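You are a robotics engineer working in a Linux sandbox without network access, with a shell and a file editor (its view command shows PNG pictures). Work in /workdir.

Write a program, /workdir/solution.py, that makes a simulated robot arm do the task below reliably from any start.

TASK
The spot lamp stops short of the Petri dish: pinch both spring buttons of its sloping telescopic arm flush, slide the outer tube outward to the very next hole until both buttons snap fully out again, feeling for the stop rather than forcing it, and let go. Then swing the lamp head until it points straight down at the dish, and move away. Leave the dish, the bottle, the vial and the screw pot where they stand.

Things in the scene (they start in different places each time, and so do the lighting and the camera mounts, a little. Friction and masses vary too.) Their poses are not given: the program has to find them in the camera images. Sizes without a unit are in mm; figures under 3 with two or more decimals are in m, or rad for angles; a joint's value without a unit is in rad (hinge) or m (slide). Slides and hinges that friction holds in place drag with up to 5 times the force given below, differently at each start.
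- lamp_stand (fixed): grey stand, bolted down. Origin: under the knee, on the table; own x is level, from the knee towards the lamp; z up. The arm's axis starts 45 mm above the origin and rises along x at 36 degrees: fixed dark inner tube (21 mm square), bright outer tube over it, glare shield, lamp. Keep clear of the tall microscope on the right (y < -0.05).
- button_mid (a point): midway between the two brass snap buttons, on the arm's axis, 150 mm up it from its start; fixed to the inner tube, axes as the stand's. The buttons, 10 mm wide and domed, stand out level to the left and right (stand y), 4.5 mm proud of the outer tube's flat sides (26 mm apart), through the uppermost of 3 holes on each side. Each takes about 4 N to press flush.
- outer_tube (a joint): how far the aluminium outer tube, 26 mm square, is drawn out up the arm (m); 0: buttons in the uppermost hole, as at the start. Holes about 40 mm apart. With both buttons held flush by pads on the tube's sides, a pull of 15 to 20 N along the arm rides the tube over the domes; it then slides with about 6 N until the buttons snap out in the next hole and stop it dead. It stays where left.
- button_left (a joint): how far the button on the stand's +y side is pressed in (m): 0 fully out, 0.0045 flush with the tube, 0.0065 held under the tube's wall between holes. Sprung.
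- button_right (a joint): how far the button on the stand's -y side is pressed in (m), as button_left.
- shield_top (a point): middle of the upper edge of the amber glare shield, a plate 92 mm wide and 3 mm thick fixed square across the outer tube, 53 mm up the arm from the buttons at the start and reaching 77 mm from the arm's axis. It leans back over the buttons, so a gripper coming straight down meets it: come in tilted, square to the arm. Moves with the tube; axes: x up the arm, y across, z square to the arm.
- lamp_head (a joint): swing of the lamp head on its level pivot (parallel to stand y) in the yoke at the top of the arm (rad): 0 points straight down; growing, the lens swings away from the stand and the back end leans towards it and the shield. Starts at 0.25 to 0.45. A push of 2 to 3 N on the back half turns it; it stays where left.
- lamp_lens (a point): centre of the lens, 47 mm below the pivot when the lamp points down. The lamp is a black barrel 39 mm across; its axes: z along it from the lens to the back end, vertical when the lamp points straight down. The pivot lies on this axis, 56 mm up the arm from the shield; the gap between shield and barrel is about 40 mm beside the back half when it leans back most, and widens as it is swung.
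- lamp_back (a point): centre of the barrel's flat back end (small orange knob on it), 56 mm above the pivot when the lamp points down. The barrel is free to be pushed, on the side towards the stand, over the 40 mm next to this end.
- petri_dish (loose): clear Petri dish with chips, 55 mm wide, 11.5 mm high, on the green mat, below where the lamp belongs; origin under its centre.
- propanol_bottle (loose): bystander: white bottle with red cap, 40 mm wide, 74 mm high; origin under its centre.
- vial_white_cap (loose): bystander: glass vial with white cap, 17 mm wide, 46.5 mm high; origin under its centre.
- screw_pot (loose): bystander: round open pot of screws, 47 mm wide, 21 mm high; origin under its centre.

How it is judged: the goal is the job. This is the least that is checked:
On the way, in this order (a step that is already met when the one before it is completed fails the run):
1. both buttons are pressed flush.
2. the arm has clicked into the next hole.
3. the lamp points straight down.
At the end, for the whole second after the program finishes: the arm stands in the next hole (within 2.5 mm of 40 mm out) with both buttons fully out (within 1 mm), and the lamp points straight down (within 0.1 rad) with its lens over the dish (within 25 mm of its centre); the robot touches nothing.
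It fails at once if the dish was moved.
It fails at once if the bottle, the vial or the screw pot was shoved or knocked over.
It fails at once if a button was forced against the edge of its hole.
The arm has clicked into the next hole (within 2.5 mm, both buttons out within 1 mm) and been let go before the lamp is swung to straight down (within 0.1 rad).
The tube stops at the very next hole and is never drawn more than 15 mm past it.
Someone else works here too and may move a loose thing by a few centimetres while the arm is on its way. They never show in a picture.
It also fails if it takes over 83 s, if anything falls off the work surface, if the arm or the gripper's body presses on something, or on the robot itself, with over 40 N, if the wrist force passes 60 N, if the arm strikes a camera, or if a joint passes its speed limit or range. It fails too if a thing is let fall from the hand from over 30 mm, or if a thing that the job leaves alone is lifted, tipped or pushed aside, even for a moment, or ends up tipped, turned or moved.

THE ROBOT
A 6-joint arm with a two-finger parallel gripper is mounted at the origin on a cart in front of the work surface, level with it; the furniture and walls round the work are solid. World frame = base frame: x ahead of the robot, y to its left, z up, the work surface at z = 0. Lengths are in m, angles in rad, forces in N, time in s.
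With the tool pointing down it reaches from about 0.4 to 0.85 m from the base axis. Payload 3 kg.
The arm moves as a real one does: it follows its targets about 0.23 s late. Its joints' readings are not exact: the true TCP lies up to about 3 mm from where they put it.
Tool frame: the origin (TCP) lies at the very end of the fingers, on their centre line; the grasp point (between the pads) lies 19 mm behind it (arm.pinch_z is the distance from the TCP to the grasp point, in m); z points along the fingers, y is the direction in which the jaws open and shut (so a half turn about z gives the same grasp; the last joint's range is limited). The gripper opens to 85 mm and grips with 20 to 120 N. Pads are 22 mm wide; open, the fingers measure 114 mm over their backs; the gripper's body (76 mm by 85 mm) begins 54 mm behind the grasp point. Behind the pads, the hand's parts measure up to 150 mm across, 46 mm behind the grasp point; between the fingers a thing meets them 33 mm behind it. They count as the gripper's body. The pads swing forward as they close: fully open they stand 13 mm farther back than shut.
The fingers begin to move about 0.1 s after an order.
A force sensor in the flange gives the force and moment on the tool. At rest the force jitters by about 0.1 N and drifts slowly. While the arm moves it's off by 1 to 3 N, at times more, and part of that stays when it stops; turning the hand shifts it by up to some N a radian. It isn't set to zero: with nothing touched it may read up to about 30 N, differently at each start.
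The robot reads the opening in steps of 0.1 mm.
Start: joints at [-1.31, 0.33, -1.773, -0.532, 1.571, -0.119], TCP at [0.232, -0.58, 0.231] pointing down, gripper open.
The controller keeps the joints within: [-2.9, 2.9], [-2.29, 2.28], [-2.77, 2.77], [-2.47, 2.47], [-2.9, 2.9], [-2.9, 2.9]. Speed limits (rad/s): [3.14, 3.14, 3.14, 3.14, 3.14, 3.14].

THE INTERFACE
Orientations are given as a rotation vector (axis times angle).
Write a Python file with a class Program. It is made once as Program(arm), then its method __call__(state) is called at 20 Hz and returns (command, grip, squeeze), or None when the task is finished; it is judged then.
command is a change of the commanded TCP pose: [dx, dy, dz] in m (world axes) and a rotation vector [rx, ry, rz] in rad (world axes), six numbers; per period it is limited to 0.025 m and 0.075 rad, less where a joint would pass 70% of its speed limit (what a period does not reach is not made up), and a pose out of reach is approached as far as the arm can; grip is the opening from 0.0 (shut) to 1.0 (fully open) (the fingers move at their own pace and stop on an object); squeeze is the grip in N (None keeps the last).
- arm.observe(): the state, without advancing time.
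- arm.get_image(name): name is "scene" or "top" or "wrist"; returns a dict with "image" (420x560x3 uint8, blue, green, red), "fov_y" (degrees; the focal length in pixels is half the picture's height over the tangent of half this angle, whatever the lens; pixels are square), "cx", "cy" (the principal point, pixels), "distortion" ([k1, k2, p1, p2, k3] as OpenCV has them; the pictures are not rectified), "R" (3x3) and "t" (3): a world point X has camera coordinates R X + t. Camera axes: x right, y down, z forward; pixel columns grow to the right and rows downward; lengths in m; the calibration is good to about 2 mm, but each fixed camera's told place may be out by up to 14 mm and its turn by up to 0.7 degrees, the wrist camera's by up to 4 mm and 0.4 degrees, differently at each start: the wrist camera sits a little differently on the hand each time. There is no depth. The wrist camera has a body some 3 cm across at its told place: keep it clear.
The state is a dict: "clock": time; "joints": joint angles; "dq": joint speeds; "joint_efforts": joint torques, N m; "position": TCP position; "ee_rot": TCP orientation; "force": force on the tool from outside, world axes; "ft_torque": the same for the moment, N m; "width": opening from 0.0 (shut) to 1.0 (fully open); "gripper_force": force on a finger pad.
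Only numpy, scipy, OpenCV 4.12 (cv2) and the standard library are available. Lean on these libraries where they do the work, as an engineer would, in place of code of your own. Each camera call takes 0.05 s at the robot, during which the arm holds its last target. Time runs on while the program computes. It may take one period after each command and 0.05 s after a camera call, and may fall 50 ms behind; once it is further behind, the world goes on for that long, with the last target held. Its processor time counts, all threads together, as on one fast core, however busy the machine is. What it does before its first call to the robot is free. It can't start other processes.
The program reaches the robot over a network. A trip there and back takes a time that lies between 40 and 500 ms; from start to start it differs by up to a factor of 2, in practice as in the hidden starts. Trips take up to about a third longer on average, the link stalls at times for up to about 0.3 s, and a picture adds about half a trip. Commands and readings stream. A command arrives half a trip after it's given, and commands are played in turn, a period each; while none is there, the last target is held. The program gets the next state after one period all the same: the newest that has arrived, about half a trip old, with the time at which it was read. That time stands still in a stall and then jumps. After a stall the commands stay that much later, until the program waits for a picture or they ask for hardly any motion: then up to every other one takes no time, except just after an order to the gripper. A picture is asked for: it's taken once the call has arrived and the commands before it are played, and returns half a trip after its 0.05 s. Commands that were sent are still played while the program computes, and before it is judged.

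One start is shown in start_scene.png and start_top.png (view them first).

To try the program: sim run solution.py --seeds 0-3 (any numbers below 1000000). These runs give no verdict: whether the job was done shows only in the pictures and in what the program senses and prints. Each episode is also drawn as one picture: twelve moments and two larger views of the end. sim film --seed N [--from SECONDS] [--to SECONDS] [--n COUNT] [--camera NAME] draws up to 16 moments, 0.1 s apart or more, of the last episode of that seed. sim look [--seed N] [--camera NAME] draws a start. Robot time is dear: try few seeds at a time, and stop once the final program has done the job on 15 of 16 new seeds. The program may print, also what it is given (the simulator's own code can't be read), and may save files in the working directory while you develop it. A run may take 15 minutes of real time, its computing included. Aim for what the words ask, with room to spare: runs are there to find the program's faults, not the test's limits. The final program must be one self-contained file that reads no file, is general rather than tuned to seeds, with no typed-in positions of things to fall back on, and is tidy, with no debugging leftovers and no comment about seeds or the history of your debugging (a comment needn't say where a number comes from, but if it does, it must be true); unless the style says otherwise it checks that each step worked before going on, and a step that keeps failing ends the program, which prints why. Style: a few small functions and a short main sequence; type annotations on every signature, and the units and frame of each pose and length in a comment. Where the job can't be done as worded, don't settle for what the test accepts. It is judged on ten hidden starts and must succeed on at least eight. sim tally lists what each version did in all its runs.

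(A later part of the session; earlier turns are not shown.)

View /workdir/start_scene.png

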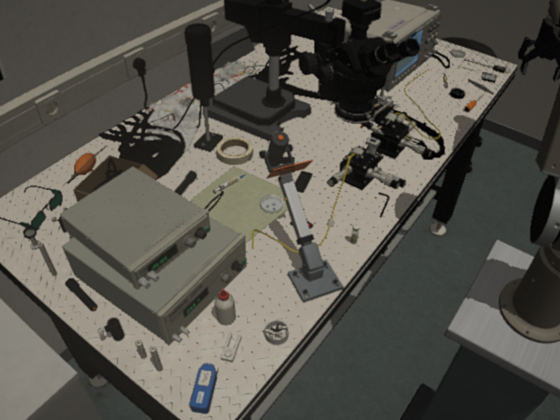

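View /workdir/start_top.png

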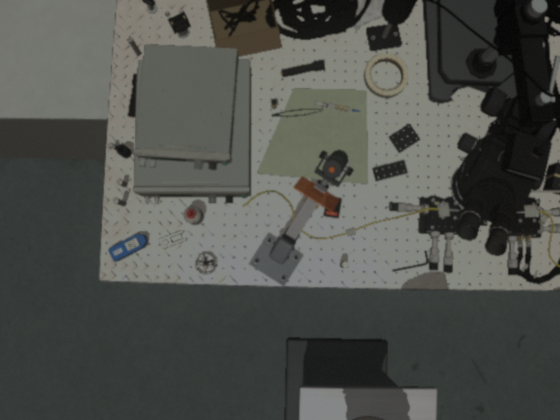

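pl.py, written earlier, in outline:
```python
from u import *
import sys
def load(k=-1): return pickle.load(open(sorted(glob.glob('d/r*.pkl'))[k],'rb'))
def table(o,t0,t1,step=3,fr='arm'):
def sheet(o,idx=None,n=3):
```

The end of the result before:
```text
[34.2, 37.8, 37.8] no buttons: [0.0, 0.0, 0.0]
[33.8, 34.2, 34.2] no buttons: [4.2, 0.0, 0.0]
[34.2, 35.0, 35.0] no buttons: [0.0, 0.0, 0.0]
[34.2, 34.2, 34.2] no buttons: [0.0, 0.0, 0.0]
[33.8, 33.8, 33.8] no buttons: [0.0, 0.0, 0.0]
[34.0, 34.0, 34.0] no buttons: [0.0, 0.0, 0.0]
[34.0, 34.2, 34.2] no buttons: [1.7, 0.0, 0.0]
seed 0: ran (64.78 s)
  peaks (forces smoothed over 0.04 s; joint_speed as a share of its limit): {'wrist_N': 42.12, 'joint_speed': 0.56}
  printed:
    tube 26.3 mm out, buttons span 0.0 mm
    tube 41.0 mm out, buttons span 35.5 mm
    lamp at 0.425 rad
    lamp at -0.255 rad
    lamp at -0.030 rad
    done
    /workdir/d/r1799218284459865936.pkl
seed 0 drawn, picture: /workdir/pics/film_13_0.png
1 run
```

```bash
cd /workdir; python3 -c "
from pl import *
o=load()
N=[np.linalg.norm(l['force']-l['zero']) for l in o['log']]; t=o['log'][int(np.argmax(N))]['clock']; table(o,t-2,t+1.5,4)"; cat solution.py dev.py > t.py; sim run t.py --seeds 100-105 | grep -v -e drawn -e workdir; python3 -c "
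from pl import *
for k in range(-6,0): summ(load(k))"
```

```text
31.55 extend_arm/pinch cmd [ 23.28  -0.41 -16.09] pos [ 23.75  -0.74 -15.86] F [3.4 3.4 2.9] w 25.7/0.0 g 20.3
31.75 extend_arm/pinch cmd [ 23.28  -0.41 -16.09] pos [ 23.75  -0.73 -15.86] F [3.  3.5 2.9] w 25.7/0.0 g 20.3
31.82 extend_arm/pinch cmd [ 23.28  -0.41 -16.09] pos [ 23.77  -0.66 -15.85] F [-1.9 -1.3  3.2] w 25.7/0.0 g 20.1
32.11 extend_arm/draw_to_stop cmd [ 23.58  -0.43 -16.07] pos [ 23.76  -0.59 -15.77] F [-0.2 -4.8  8.5] w 24.9/0.0 g 76.7
32.34 extend_arm/draw_to_stop cmd [ 24.74  -0.48 -15.96] pos [ 23.77  -0.6  -15.77] F [-0.1 -4.9  8.6] w 24.9/0.0 g 76.7
32.55 extend_arm/draw_to_stop cmd [ 25.91  -0.54 -15.86] pos [ 23.76  -0.61 -15.78] F [-0.1 -4.9  8.6] w 24.9/0.0 g 76.7
32.74 extend_arm/draw_to_stop cmd [ 27.07  -0.6  -15.76] pos [ 23.77  -0.6  -15.77] F [-0.2 -4.6  8.7] w 24.9/0.0 g 76.7
32.94 extend_arm/draw_to_stop cmd [ 28.24  -0.68 -15.64] pos [ 23.78  -0.54 -15.78] F [-7.8 -9.2 10.1] w 24.9/0.0 g 77.0
33.12 extend_arm/draw_to_stop cmd [ 29.4   -0.77 -15.49] pos [ 23.8   -0.59 -15.83] F [-12.6  -6.1  14.7] w 24.9/0.0 g 77.3
33.33 extend_arm/draw_to_stop cmd [ 30.48  -0.89 -15.25] pos [ 24.76  -0.53 -15.99] F [-14.6 -11.4  26.5] w 24.9/0.0 g 79.3
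33.53 extend_arm/draw_to_stop cmd [ 31.42  -1.05 -14.83] pos [ 25.5   -0.51 -16.08] F [-15.4 -13.7  34.7] w 24.9/0.0 g 80.7
33.73 extend_arm/draw_to_stop cmd [ 32.29  -1.19 -14.47] pos [ 26.54  -0.54 -16.04] F [-15.3 -11.7  31. ] w 24.9/0.0 g 80.0
33.93 extend_arm/draw_to_stop cmd [ 33.05  -1.31 -14.12] pos [ 27.49  -0.58 -15.99] F [-14.6  -9.8  27.3] w 24.9/0.0 g 79.2
34.14 extend_arm/draw_to_stop cmd [ 33.71  -1.4  -13.84] pos [ 28.16  -0.62 -15.91] F [-14.3  -6.5  21.3] w 24.9/0.0 g 78.4
34.35 extend_arm/draw_to_stop cmd [ 34.32  -1.45 -13.63] pos [ 28.7   -0.67 -15.84] F [-13.9  -3.1  14.9] w 24.9/0.0 g 77.5
34.54 extend_arm/draw_to_stop cmd [ 34.88  -1.47 -13.48] pos [ 29.1   -0.69 -15.78] F [-14.   -0.6  10.8] w 24.9/0.0 g 76.8
34.74 extend_arm/draw_to_stop cmd [ 35.41  -1.46 -13.39] pos [ 29.5   -0.73 -15.73] F [-13.9   1.8   6.9] w 24.9/0.0 g 76.2
34.95 extend_arm/draw_to_stop cmd [ 35.91  -1.43 -13.34] pos [ 29.92  -0.74 -15.68] F [-14.    3.    2.7] w 24.9/0.0 g 75.7
seed 100: ran (43.91 s)
  peaks (forces smoothed over 0.04 s; joint_speed as a share of its limit): {'wrist_N': 25.95, 'joint_speed': 0.55}
  printed:
    tube 40.7 mm out, buttons span 34.2 mm
    lamp at 0.275 rad
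    lamp at -0.005 rad
    done
seed 101: ran (44.23 s)
  peaks (forces smoothed over 0.04 s; joint_speed as a share of its limit): {'wrist_N': 35.73, 'joint_speed': 0.61}
  printed:
    tube 41.1 mm out, buttons span 34.0 mm
    lamp at 0.285 rad
    lamp at 0.000 rad
    done
seed 102: ran (45.18 s)
  peaks (forces smoothed over 0.04 s; joint_speed as a share of its limit): {'wrist_N': 32.32, 'joint_speed': 0.55}
  printed:
    tube 40.8 mm out, buttons span 34.0 mm
    lamp at 0.280 rad
    lamp at 0.000 rad
    done
seed 103: ran (43.95 s)
  peaks (forces smoothed over 0.04 s; joint_speed as a share of its limit): {'wrist_N': 29.46, 'joint_speed': 0.63}
  printed:
    tube 41.1 mm out, buttons span 34.5 mm
    lamp at 0.345 rad
    lamp at 0.005 rad
    done
seed 104: ran (45.13 s)
  peaks (forces smoothed over 0.04 s; joint_speed as a share of its limit): {'wrist_N': 29.73, 'joint_speed': 0.54}
  printed:
    tube 40.7 mm out, buttons span 34.7 mm
    lamp at 0.380 rad
    lamp at -0.005 rad
    done
seed 105: ran (43.23 s)
  peaks (forces smoothed over 0.04 s; joint_speed as a share of its limit): {'wrist_N': 42.17, 'joint_speed': 0.55}
  printed:
    tube 40.9 mm out, buttons span 34.2 mm
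    lamp at 0.300 rad
    lamp at -0.010 rad
    done
6 run
t 42 pinchF 20 gfelt 4.5 ride 22/30 drag 11.4 stop 17.5 at 40.8 y -0.22..-0.29 push 9 shift [2.8 1.7 1. ] rough [  2. -23.  -2.] j4 -2.11 j3 -2.43
t 44 pinchF 26 gfelt 4.3 ride 24/34 drag 10.9 stop 16.9 at 40.6 y -0.38..-0.51 push 12 shift [ 0.6 -2.1  3.2] rough [-12.  -7.  -0.] j4 -2.00 j3 -2.39
t 43 pinchF 26 gfelt 4.8 ride 28/33 drag 15.1 stop 25.4 at 40.6 y -0.74..-0.89 push 12 shift [ 1.4  2.3 -0.3] rough [ 2.  2. -1.] j4 -2.03 j3 -2.38
t 42 pinchF 20 gfelt 3.4 ride 19/27 drag 6.7 stop 13.4 at 40.9 y 0.03..-0.02 push 5 shift [0.7 2.6 0.9] rough [ 7. 20. -0.] j4 -1.92 j3 -2.39
t 42 pinchF 42 gfelt 4.8 ride 27/31 drag 14.5 stop 20.3 at 40.9 y -0.96..-1.14 push 9 shift [ 4.6  0.1 -0.3] rough [-10. -19.   0.] j4 -1.93 j3 -2.31
t 44 pinchF 20 gfelt 4.8 ride 21/30 drag 8.5 stop 17.5 at 40.9 y -0.25..-0.37 push 12 shift [0.  2.3 0.4] rough [15. -7. -0.] j4 -1.92 j3 -2.35
```

```bash
cd /workdir; sed -n '1,55p;185,400p' solution.py; python3 -m pyflakes solution.py 2>&1 | head
```

```bash
cd /workdir; sim run solution.py --seeds 106-115
```

```text
"""Draw the spot lamp's telescopic arm out by one hole, then swing the lamp straight down.

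Units: m, rad, N, s. Frames:
  world  the robot's base: x ahead, y left, z up.
  tool   origin at the TCP, z along the fingers, y along the jaws, camera on the +x side.
  arm    origin between the buttons, x up the lamp's arm, y across, z square to the arm.
  pivot  origin on the lamp's pivot, x level and away from the stand, y across, z up.
"""
from collections.abc import Callable, Generator
from dataclasses import dataclass
from typing import Any

import cv2
import numpy as np
from scipy.ndimage import map_coordinates
from scipy.optimize import least_squares
from scipy.spatial.transform import Rotation

Vector = np.ndarray | tuple[float, float, float]
View = dict[str, Any]                                # a picture with its calibration
Order = tuple[np.ndarray, float, float]              # command, grip, squeeze
Steps = Generator[Order, None, Any]

PERIOD = 0.05                                        # s
FULL_OPENING = 0.085                                 # m
PAD_HALF_WIDTH = 0.011                               # m, tool x
CLEAR_OPENING = 0.055                                # m, passes the buttons
LIGHT_SQUEEZE, FIRM_SQUEEZE = 20.0, 70.0             # N
GIVE = 6e-5                                          # m/s per N of sideways force
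FLIP = Rotation.from_euler("x", np.pi)               # tool z against a frame's z, x along its x

SLOPE = np.radians(36)                               # rad, of the arm above level
BUTTON_HEIGHT = 0.045 + 0.150 * np.sin(SLOPE)        # m, world z
TUBE_WIDTH = 0.026                                   # m
BUTTON_SPAN = 0.035                                  # m, tip to tip, both fully out
HOLE_PITCH = 0.040                                   # m
SHIELD_WIDTH = 0.092                                 # m
SHIELD_RIM = np.array([0.053, 0.0, 0.0755])          # m, arm frame, tube in: centre of the top rim
PIVOT = np.array([0.109, 0.0, 0.0])                  # m, arm frame, tube in
BARREL_RADIUS = 0.0195                               # m
BACK_LENGTH = 0.056                                  # m, pivot to the barrel's back end
KNOB_LENGTH = 0.060                                  # m, pivot to the middle of the orange knob

WIDE_VIEW = (0.03, 0.0, 0.15)                        # m, arm frame: TCP for the first look
RIM_VIEW = (-0.028, 0.0, 0.06)                       # m, arm frame: TCP with the shield seen edge-on


class Failure(Exception):
    """A step did not work and the program must end."""


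@dataclass(frozen=True)
class Pose:
    """A frame in the world: origin p (m) and orientation r."""
    p: np.ndarray
    track = project(view, pivot.point(KNOB_LENGTH * np.c_[-np.sin(angles), 0 * angles, np.cos(angles)]))
    for blob in orange_blobs(view):
        size = spread(at_height(view, blob, pivot.p[2] + KNOB_LENGTH))
        misses = np.linalg.norm(track - blob.mean(0), axis=1)
        if 0.007 < size[0] and size[1] < 0.016 and misses.min() < 12:
            return float(angles[misses.argmin()])
    return None


# ---------------------------------------------------------------- moving

class Robot:
    """The arm with its commanded pose; motions are generators of one order per period."""

    def __init__(self, arm: Any) -> None:
        self.arm = arm
        self.state = arm.observe()
        self.target = self.pose()
        self.opening = FULL_OPENING                  # m
        self.squeeze = LIGHT_SQUEEZE                 # N
        self.zero = self.state["force"]              # N, world: the reading with nothing touched
        self.camera_shift = np.zeros(3)              # m, wrist camera axes

    def pose(self) -> Pose:
        """The tool's pose as last read."""
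        return Pose(self.state["position"], Rotation.from_rotvec(self.state["ee_rot"]))

    def force(self, frame: Pose) -> np.ndarray:
        """Contact force on the tool (N) in the frame's axes."""
        return frame.r.inv().apply(self.state["force"] - self.zero)

    def step(self, target: Pose) -> Steps:
        """Command `target` for one period."""
        command = np.r_[target.p - self.target.p, (target.r * self.target.r.inv()).as_rotvec()]
        self.target = target
        yield command, self.opening / FULL_OPENING, self.squeeze

    def wait(self, seconds: float) -> Steps:
        """Hold the target."""
        for _ in range(round(seconds / PERIOD)):
            yield from self.step(self.target)

    def move(self, goal: Pose, speed: float = 0.25, limit: float = 20.0) -> Steps:
        """Go straight to `goal` at up to `speed` (m/s); fail on a force of over `limit` (N)."""
        start = self.target
        turn = (goal.r * start.r.inv()).as_rotvec()
        seconds = np.pi / 2 * max(np.linalg.norm(goal.p - start.p) / speed, np.linalg.norm(turn) / 0.9, 0.2)
        for phase in np.linspace(0, np.pi, round(seconds / PERIOD) + 1)[1:]:
            if np.linalg.norm(self.force(goal)) > limit:
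                raise Failure("the hand met something on its way")
            share = (1 - np.cos(phase)) / 2
            yield from self.step(Pose(start.p + share * (goal.p - start.p),
                                      Rotation.from_rotvec(share * turn) * start.r))

    def glide(self, frame: Pose, speed: float) -> Steps:
        """One period at `speed` (m/s) along the frame's x, giving way to forces across it."""
        velocity = np.r_[speed, GIVE * self.force(frame)[1:]]
        yield from self.step(Pose(self.target.p + frame.r.apply(velocity * PERIOD), self.target.r))

    def settle(self) -> Steps:
        """Wait until the hand rests at its target, touching nothing, and zero the force."""
        for _ in range(60):
            yield from self.wait(PERIOD)
            if np.linalg.norm(self.pose().p - self.target.p) < 0.002 and np.abs(self.state["dq"]).max() < 0.006:
                self.zero = self.state["force"]
                return
        raise Failure("the arm did not reach its target")

    def look(self, camera: str, find: Callable[[View], Any], what: str) -> Steps:
        """Return what `find` makes of a picture, trying up to three pictures."""
        for _ in range(3):
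            view = self.arm.get_image(camera)
            if camera == "wrist":
                view = dict(view, t=view["t"] + self.camera_shift)
            found = find(view)
            if found is not None:
                return found
            yield from self.wait(0.2)
        raise Failure(f"could not see {what}")


# ---------------------------------------------------------------- the job

def swing_over(robot: Robot, rough: Pose) -> Steps:
    """Carry the hand round the base to the lamp's side, above and inside the microscope."""
    radius, height = 0.42, 0.47                      # m from the base axis, m world z
    heading = rough.r.as_euler("ZYX")[0]
    for bearing, yaw in ((-0.8, -0.8), (0.15, heading)):
        above = np.array([radius * np.cos(bearing), radius * np.sin(bearing), height])
        yield from robot.move(Pose(above, Rotation.from_euler("z", yaw) * FLIP), speed=0.4)


def sight_shield(robot: Robot, guess: Pose, tcp: Vector) -> Steps:
    """Look at the shield with the TCP at `tcp` (m, the guessed arm frame); return the frame seen."""
    yield from robot.move(guess.tool(tcp))
    yield from robot.settle()
    return (yield from robot.look("wrist", lambda view: find_shield(view, guess), "the shield"))


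def pinch(robot: Robot, tube: Pose) -> Steps:
    """Shut the pads on the tube's sides, centred by feel; return whether the buttons were felt."""
    robot.opening = CLEAR_OPENING
    yield from robot.move(tube.tool((-0.003, 0, 0.03)))
    yield from robot.move(tube.tool((-0.003, 0, -0.017)), speed=0.06)
    yield from robot.settle()
    sprung = False
    for opening in np.linspace(0.038, 0.018, 50):
        robot.opening = opening
        yield from robot.glide(tube, 0)
        sprung |= 0.028 < robot.state["width"] * FULL_OPENING < 0.035 and robot.state["gripper_force"] > 1.5
    robot.opening = 0.0
    for tick in range(60):
        yield from robot.glide(tube, 0)
        if tick > 10 and np.linalg.norm(robot.force(tube)[1:]) < 18:
            break
    robot.squeeze = FIRM_SQUEEZE
    yield from robot.wait(0.7)
    if abs(robot.state["width"] * FULL_OPENING - TUBE_WIDTH) > 0.002:
        raise Failure("the pads are not flat on the tube")
    return sprung


def draw_to_stop(robot: Robot, tube: Pose, out: float, drags: list[float]) -> Steps:
    """Pull the tube, now `out` (m), until the next hole stops it; `drags` gathers its sliding force (N)."""
    start = robot.pose().p
    for _ in range(round(28 / PERIOD)):
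        drawn = out + tube.r.inv().apply(robot.pose().p - start)[0]
        pull, load = -robot.force(tube)[0], np.linalg.norm(robot.force(tube))
        if load > 56:
            raise Failure("the tube will not slide")
        if drawn > HOLE_PITCH + 0.006:
            raise Failure("the buttons did not catch in the next hole")
        if 0.012 < drawn < HOLE_PITCH - 0.007:
            drags.append(pull)
        if drawn > HOLE_PITCH - 0.003 and drags and pull > np.median(drags) + 4:
            return
        speed = np.interp(drawn, (0.005, 0.009, 0.026, 0.031, 0.036), (0.003, 0.006, 0.006, 0.003, 0.001))
        yield from robot.glide(tube, speed * np.interp(load, (42, 53), (1, 0)))
    raise Failure("the tube did not reach the next hole in time")


def let_go(robot: Robot) -> Steps:
    """Take the strain off the arm and open the fingers."""
    robot.opening, robot.squeeze = CLEAR_OPENING, LIGHT_SQUEEZE
    yield from robot.step(Pose(robot.pose().p, robot.target.r))
    for _ in range(60):
        yield from robot.wait(PERIOD)
        if robot.state["width"] * FULL_OPENING > CLEAR_OPENING - 0.005:
            return
    raise Failure("the fingers did not open")


def extend_arm(robot: Robot, arm: Pose) -> Steps:
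    """Click the tube into the next hole and let go; return the arm frame carried along with it."""
    tube, out, drags = arm, 0.0, []
    for _ in range(3):
        sprung = yield from pinch(robot, tube)
        if sprung or out > 0.005:
            yield from draw_to_stop(robot, tube, out, drags)
        tube = Pose(tube.point((tube.r.inv().apply(robot.pose().p - tube.p)[0] + 0.003, 0, 0)), tube.r)
        yield from let_go(robot)
        yield from robot.move(tube.tool((-0.003, 0, 0.03)), speed=0.08)
        tube = yield from sight_shield(robot, tube, RIM_VIEW)
        out = arm.r.inv().apply(tube.p - arm.p)[0]
        span = yield from robot.look("wrist", lambda view: button_span(view, arm), "the buttons")
        print(f"tube {out * 1000:.1f} mm out, buttons span {span * 1000:.1f} mm")
        if abs(out - HOLE_PITCH) < 0.0025 and span > BUTTON_SPAN - 0.002:
            return tube
    raise Failure("the arm has not clicked into the next hole")


def push_lamp(robot: Robot, pivot: Pose, angle: float, aim: float) -> Steps:
    """Push the barrel from `angle` to `aim` (rad) with the side of the shut fingers, and lift off."""
    side = np.sign(angle - aim)                      # +1: from the stand's side

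    def beside(swing: float, gap: float) -> np.ndarray:
        """TCP (m, pivot frame) with the fingers `gap` (m) from the rim of the barrel's back end."""
        rim = Rotation.from_euler("y", -swing).apply((-side * BARREL_RADIUS, 0, BACK_LENGTH))
        return rim - (side * (PAD_HALF_WIDTH + gap), 0, 0.015)

    yield from robot.move(pivot.tool((beside(angle, 0.008)[0], 0, 0.08)))
    yield from robot.move(pivot.tool(beside(angle, 0.008)), speed=0.08)
    yield from robot.move(pivot.tool(beside(angle, 0)), speed=0.02)
    for swing in np.linspace(angle, aim, 10 + round(100 * abs(angle - aim))):
        if np.linalg.norm(robot.force(pivot)) > 35:
            raise Failure("the lamp head will not turn")
        yield from robot.step(pivot.tool(beside(swing, 0)))
    yield from robot.wait(0.6)
    yield from robot.move(pivot.tool(beside(aim, 0.012)), speed=0.04, limit=35)
    yield from robot.move(pivot.tool((beside(aim, 0.012)[0], 0, 0.08)), speed=0.1, limit=35)


def aim_lamp(robot: Robot, tube: Pose) -> Steps:
    """Swing the lamp until it is seen to point straight down, then move away."""
    pivot = Pose(tube.point(PIVOT), Rotation.from_euler("z", tube.r.as_euler("ZYX")[0]))
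    yield from robot.move(tube.tool((-0.01, 0, 0.11)))
    robot.opening, aim = 0.0, 0.0
    for pushes in range(4):
        yield from robot.move(pivot.tool((-0.075, 0, 0.1)))
        yield from robot.settle()
        angle = yield from robot.look("wrist", lambda view: find_lamp_angle(view, pivot), "the lamp's knob")
        print(f"lamp at {angle:.3f} rad")
        if abs(angle) < 0.04:
            yield from robot.move(pivot.tool((-0.15, 0, 0.18)))
            return (yield from robot.settle())
        if pushes < 3:
            aim = aim - angle if pushes and abs(angle) < 0.15 else 0.0
            yield from push_lamp(robot, pivot, angle, aim)
    raise Failure("the lamp does not point straight down")


def do_job(robot: Robot) -> Steps:
    """The main sequence."""
    try:
        robot.camera_shift = yield from robot.look(
            "wrist", lambda view: find_camera_shift(view, robot.pose()), "the finger pads")
```

```text
seed 106: ran (44.28 s)
  peaks (forces smoothed over 0.04 s; joint_speed as a share of its limit): {'wrist_N': 29.51, 'joint_speed': 0.61}
  printed:
    tube 41.4 mm out, buttons span 34.2 mm
    lamp at 0.240 rad
    lamp at -0.005 rad
    done
seed 107: ran (44.08 s)
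  peaks (forces smoothed over 0.04 s; joint_speed as a share of its limit): {'wrist_N': 33.7, 'joint_speed': 0.61}
  printed:
    tube 41.5 mm out, buttons span 33.5 mm
    lamp at 0.400 rad
    lamp at -0.005 rad
    done
seed 108: ran (43.46 s)
  peaks (forces smoothed over 0.04 s; joint_speed as a share of its limit): {'wrist_N': 39.2, 'joint_speed': 0.56}
  printed:
    tube 41.3 mm out, buttons span 34.8 mm
    lamp at 0.350 rad
    lamp at -0.005 rad
    done
seed 109: ran (45.46 s)
  peaks (forces smoothed over 0.04 s; joint_speed as a share of its limit): {'wrist_N': 26.72, 'joint_speed': 0.54}
  printed:
    tube 41.0 mm out, buttons span 33.8 mm
    lamp at 0.420 rad
    lamp at -0.015 rad
    done
seed 110: ran (45.33 s)
  peaks (forces smoothed over 0.04 s; joint_speed as a share of its limit): {'wrist_N': 29.97, 'joint_speed': 0.58}
  printed:
    tube 41.4 mm out, buttons span 34.2 mm
    lamp at 0.320 rad
    lamp at -0.010 rad
    done
seed 111: ran (42.25 s)
  peaks (forces smoothed over 0.04 s; joint_speed as a share of its limit): {'wrist_N': 29.14, 'joint_speed': 0.63}
  printed:
    tube 41.3 mm out, buttons span 34.7 mm
    lamp at 0.265 rad
    lamp at -0.010 rad
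    done
seed 112: ran (44.45 s)
  peaks (forces smoothed over 0.04 s; joint_speed as a share of its limit): {'wrist_N': 28.32, 'joint_speed': 0.51}
  printed:
    tube 40.9 mm out, buttons span 33.8 mm
    lamp at 0.365 rad
    lamp at 0.000 rad
    done
seed 113: ran (45.57 s)
  peaks (forces smoothed over 0.04 s; joint_speed as a share of its limit): {'wrist_N': 35.22, 'joint_speed': 0.62}
  printed:
    tube 41.6 mm out, buttons span 34.2 mm
    lamp at 0.375 rad
    lamp at -0.005 rad
    done
seed 114: ran (42.28 s)
  peaks (forces smoothed over 0.04 s; joint_speed as a share of its limit): {'wrist_N': 32.63, 'joint_speed': 0.67}
  printed:
    tube 41.0 mm out, buttons span 34.2 mm
    lamp at 0.255 rad
    lamp at -0.005 rad
    done
seed 115: ran (43.08 s)
  peaks (forces smoothed over 0.04 s; joint_speed as a share of its limit): {'wrist_N': 34.59, 'joint_speed': 0.61}
  printed:
    tube 41.4 mm out, buttons span 34.2 mm
    lamp at 0.330 rad
    lamp at -0.010 rad
    done
seed 106 drawn, picture: /workdir/pics/film_29_106.png
seed 107 drawn, picture: /workdir/pics/film_29_107.png
seed 108 drawn, picture: /workdir/pics/film_29_108.png
seed 109 drawn, picture: /workdir/pics/film_29_109.png
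seed 110 drawn, picture: /workdir/pics/film_29_110.png
seed 111 drawn, picture: /workdir/pics/film_29_111.png
seed 112 drawn, picture: /workdir/pics/film_29_112.png
seed 113 drawn, picture: /workdir/pics/film_29_113.png
seed 114 drawn, picture: /workdir/pics/film_29_114.png
seed 115 drawn, picture: /workdir/pics/film_29_115.png
10 run
```

```bash
cd /workdir; python3 - <<'E'
import ast,cv2,numpy as np
s0=s=open('solution.py').read()
def rep(a,b):
    global s
    assert s.count(a)==1,a
    s=s.replace(a,b)
rep('''# ---------------------------------------------------------------- the job
''','''# ---------------------------------------------------------------- the job
# `frame.tool((x, y, z))` is a TCP position in m in that frame. `tube` is the arm frame carried
# along with the outer tube. Openings and distances drawn are in m, speeds in m/s, forces in N.
''')
rep("(0.15, heading)):\n","(0.15, heading)):     # rad about world z\n")
rep('''    robot.opening = CLEAR_OPENING
    yield from robot.move(tube.tool((-0.003, 0, 0.03)))''','''    robot.opening = CLEAR_OPENING
    # 3 mm below the buttons, so that the pads keep covering them while the tube rides over the domes.
    yield from robot.move(tube.tool((-0.003, 0, 0.03)))''')
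rep("        speed = np.interp(drawn","        # Slow over the domes, brisk between the holes, creeping up to the stop; ease off under load.\n        speed = np.interp(drawn")
assert ast.dump(ast.parse(s))==ast.dump(ast.parse(s0))
open('solution.py','w').write(s)
im=[cv2.imread(f'pics/film_29_{i}.png') for i in range(106,116)]
c=[cv2.resize(np.hstack([i[60:210,90:210],i[510:660,990:1110]]),None,fx=2.4,fy=2.4,interpolation=cv2.INTER_CUBIC) for i in im]; c+=[c[0]*0]*2
cv2.imwrite('m.png',np.vstack([np.hstack(c[k:k+3]) for k in range(0,12,3)]))
E
sim film --seed 113 --from 33 --to 45 --n 6 --camera scene; sim tally; tail -28 solution.py
```

View /workdir/m.png

View /workdir/pics/film_29_113.png

```text
picture: /workdir/pics/part_0_113.png
version 1, probe.py: 2 runs, on seeds 0-1; peak wrist force 0 N, highest fall 0 mm, largest shift of a thing to be left alone 0 mm
version 2, probe.py: 1 runs, on seeds 0; peak wrist force 63 N, highest fall 0 mm, largest shift of a thing to be left alone 0 mm
version 3, probe.py: 1 runs, on seeds 1; peak wrist force 1 N, highest fall 0 mm, largest shift of a thing to be left alone 0 mm
version 4, t.py: 1 runs, on seeds 0; peak wrist force 42 N, highest fall 0 mm, largest shift of a thing to be left alone 0 mm
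version 5, t.py: 1 runs, on seeds 1; peak wrist force 32 N, highest fall 0 mm, largest shift of a thing to be left alone 0 mm
version 6, t.py: 6 runs, on seeds 2-7; peak wrist force 41 N, highest fall 0 mm, largest shift of a thing to be left alone 0 mm
version 7, t2.py: 1 runs, on seeds 0; peak wrist force 42 N, highest fall 0 mm, largest shift of a thing to be left alone 0 mm
version 8, t.py: 6 runs, on seeds 100-105; peak wrist force 42 N, highest fall 0 mm, largest shift of a thing to be left alone 0 mm
version 9, solution.py: 10 runs, on seeds 106-115; peak wrist force 39 N, highest fall 0 mm, largest shift of a thing to be left alone 0 mm
The program as it stands hasn't run.
    """The main sequence."""
    try:
        robot.camera_shift = yield from robot.look(
            "wrist", lambda view: find_camera_shift(view, robot.pose()), "the finger pads")
        rough = yield from robot.look("top", find_stand, "the lamp")
        yield from swing_over(robot, rough)
        arm = yield from sight_shield(robot, rough, WIDE_VIEW)
        arm = yield from sight_shield(robot, arm, RIM_VIEW)
        tube = yield from extend_arm(robot, arm)
        yield from aim_lamp(robot, tube)
        print("done")
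    except Failure as failure:
        print(f"stopped: {failure}")
        robot.opening = max(robot.opening, CLEAR_OPENING)
        yield from robot.move(robot.pose(), limit=np.inf)
        yield from robot.wait(1.0)


class Program:
    """Plays the main sequence, one order per period."""

    def __init__(self, arm: Any) -> None:
        self.robot = Robot(arm)
        self.steps = do_job(self.robot)

    def __call__(self, state: dict[str, Any]) -> Order | None:
        self.robot.state = state
        return next(self.steps, None)
```

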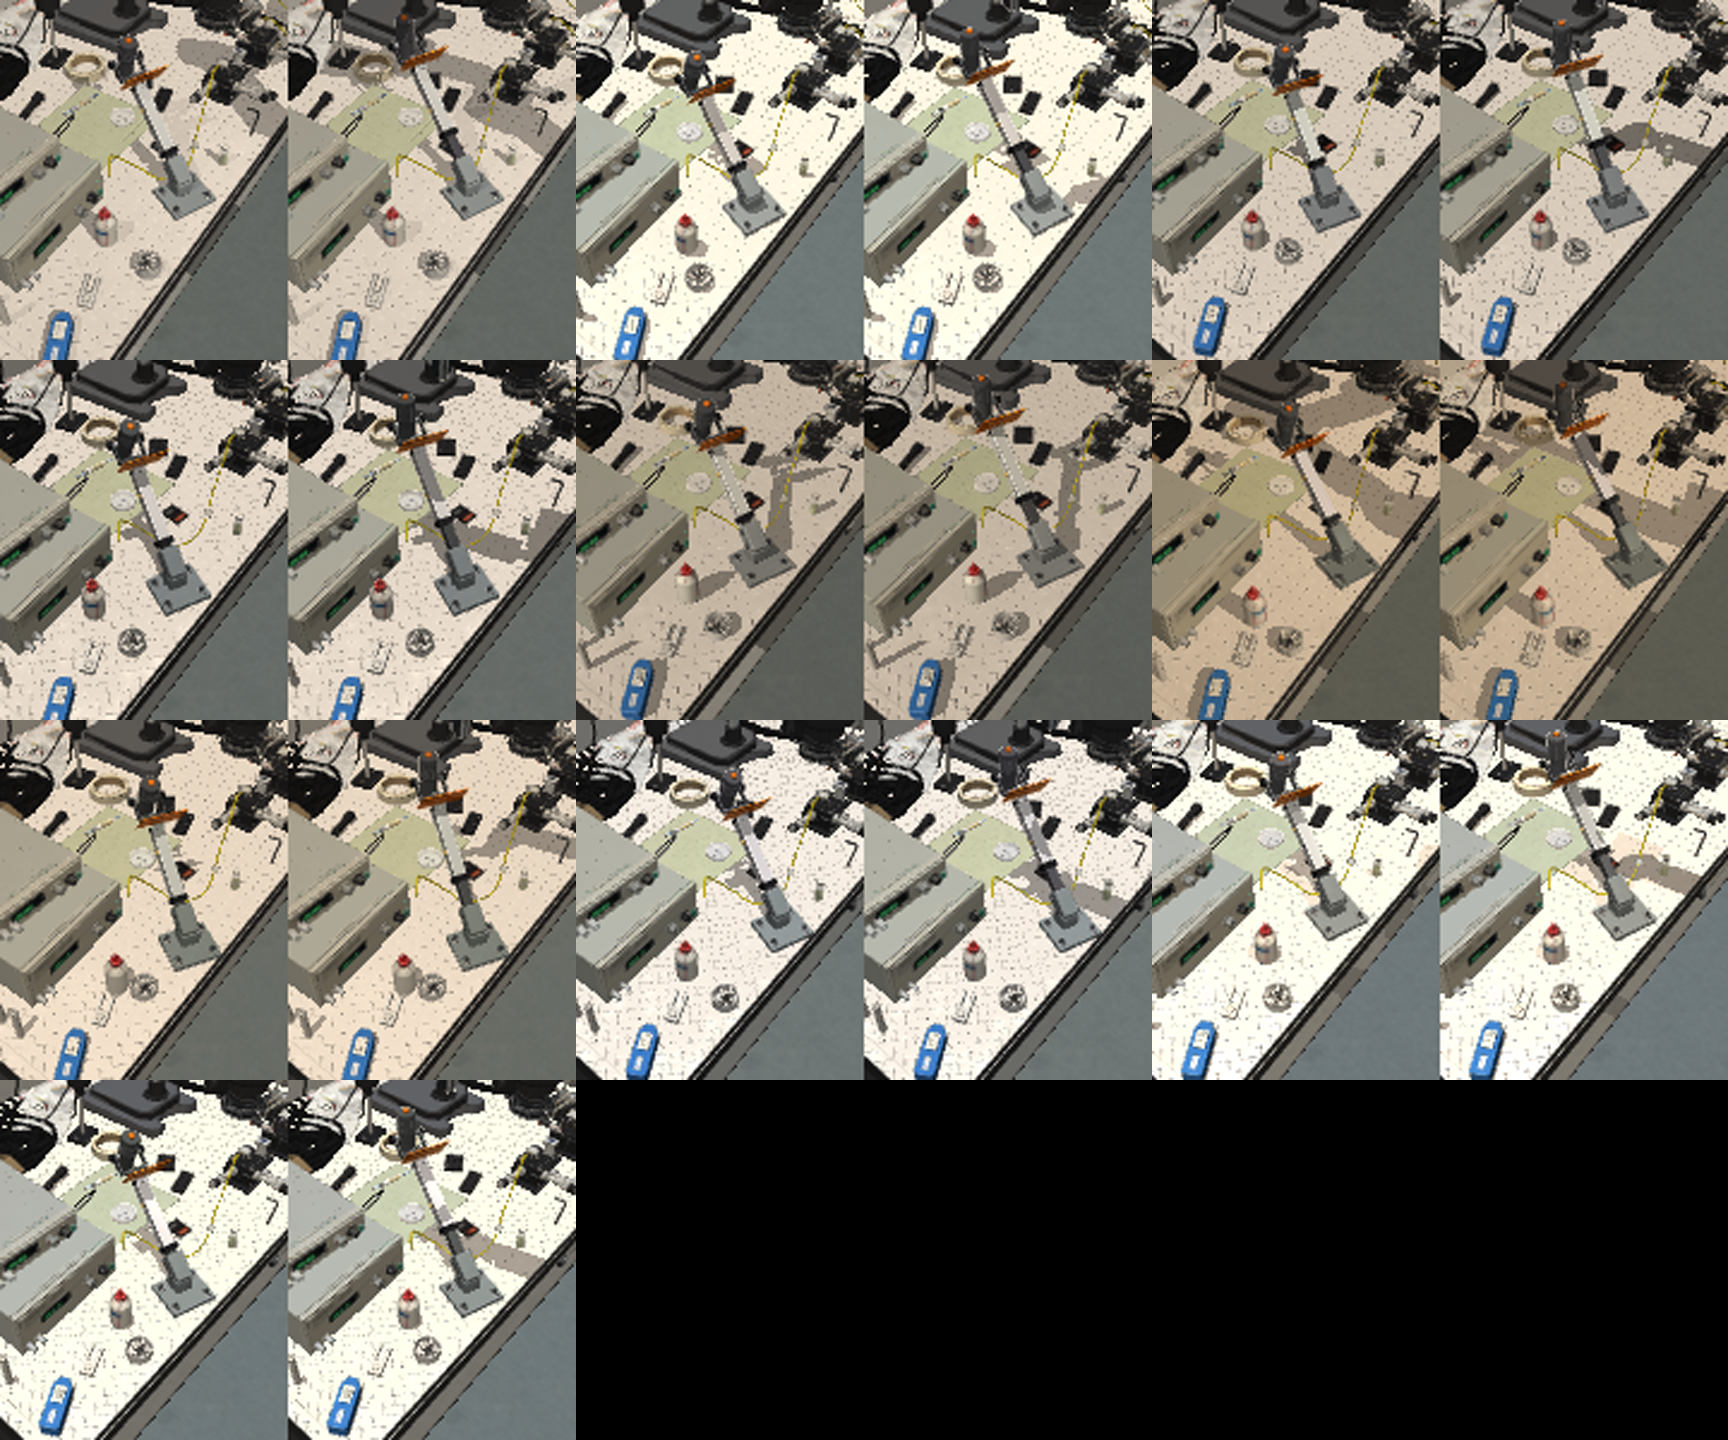

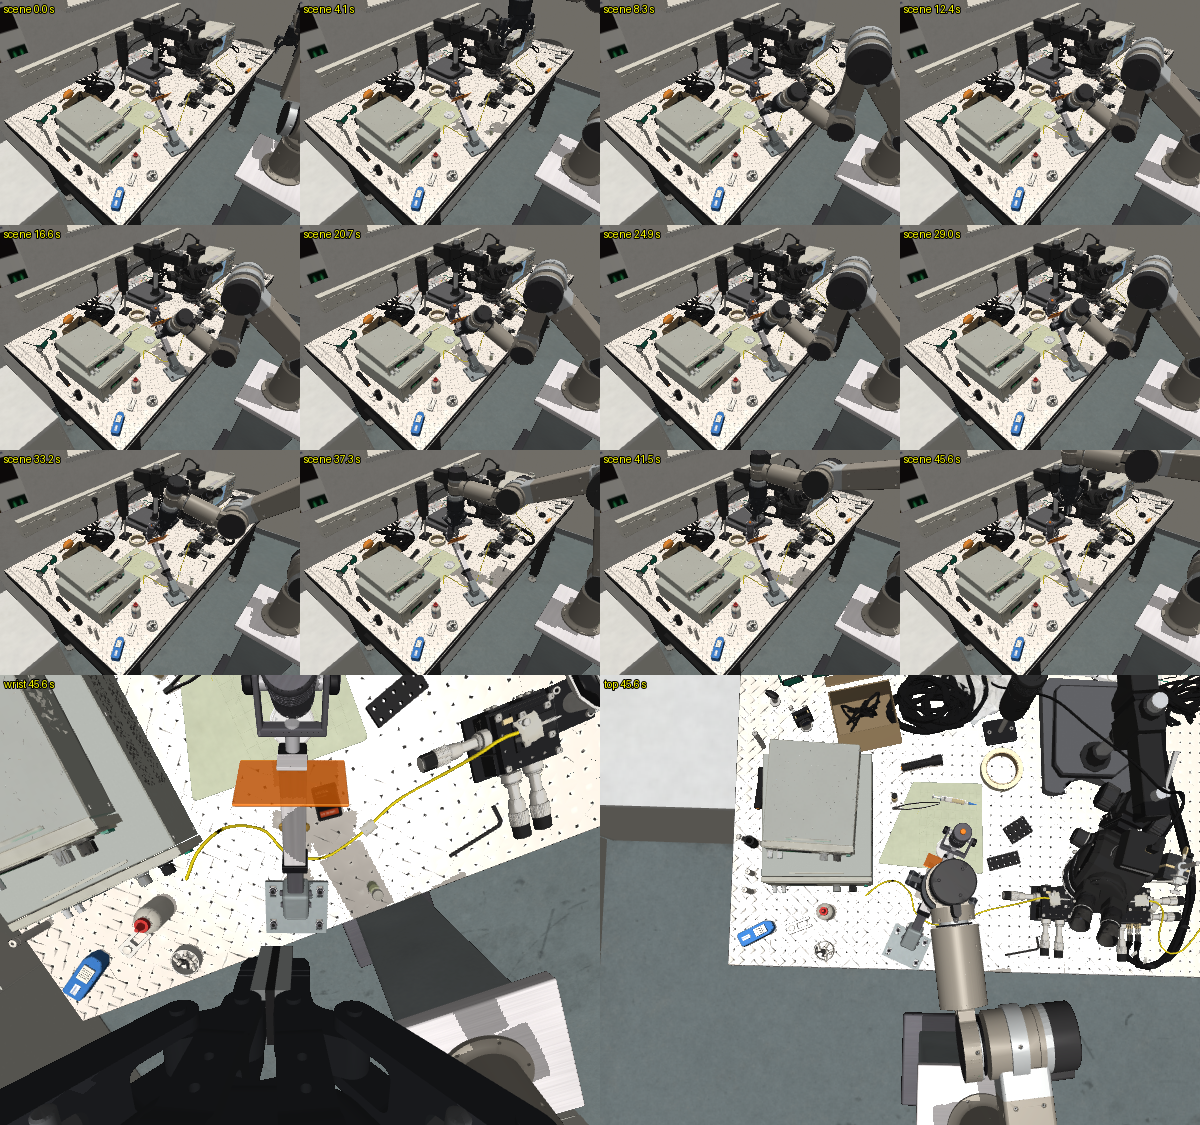

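```bash
cd /workdir; sim run solution.py --seeds 116; rm -rf d t.py t2.py a.py u.py pl.py p0.py pq.py probe.py base.py job1.py dev.py m.png __pycache__; ls
```

```text
seed 116: ran (44.48 s)
  peaks (forces smoothed over 0.04 s; joint_speed as a share of its limit): {'wrist_N': 26.9, 'joint_speed': 0.59}
  printed:
    tube 41.2 mm out, buttons span 37.5 mm
    lamp at 0.330 rad
    lamp at -0.010 rad
    done
seed 116 drawn, picture: /workdir/pics/film_30_116.png
1 run
pics
solution.py
start_scene.png
start_top.png
```

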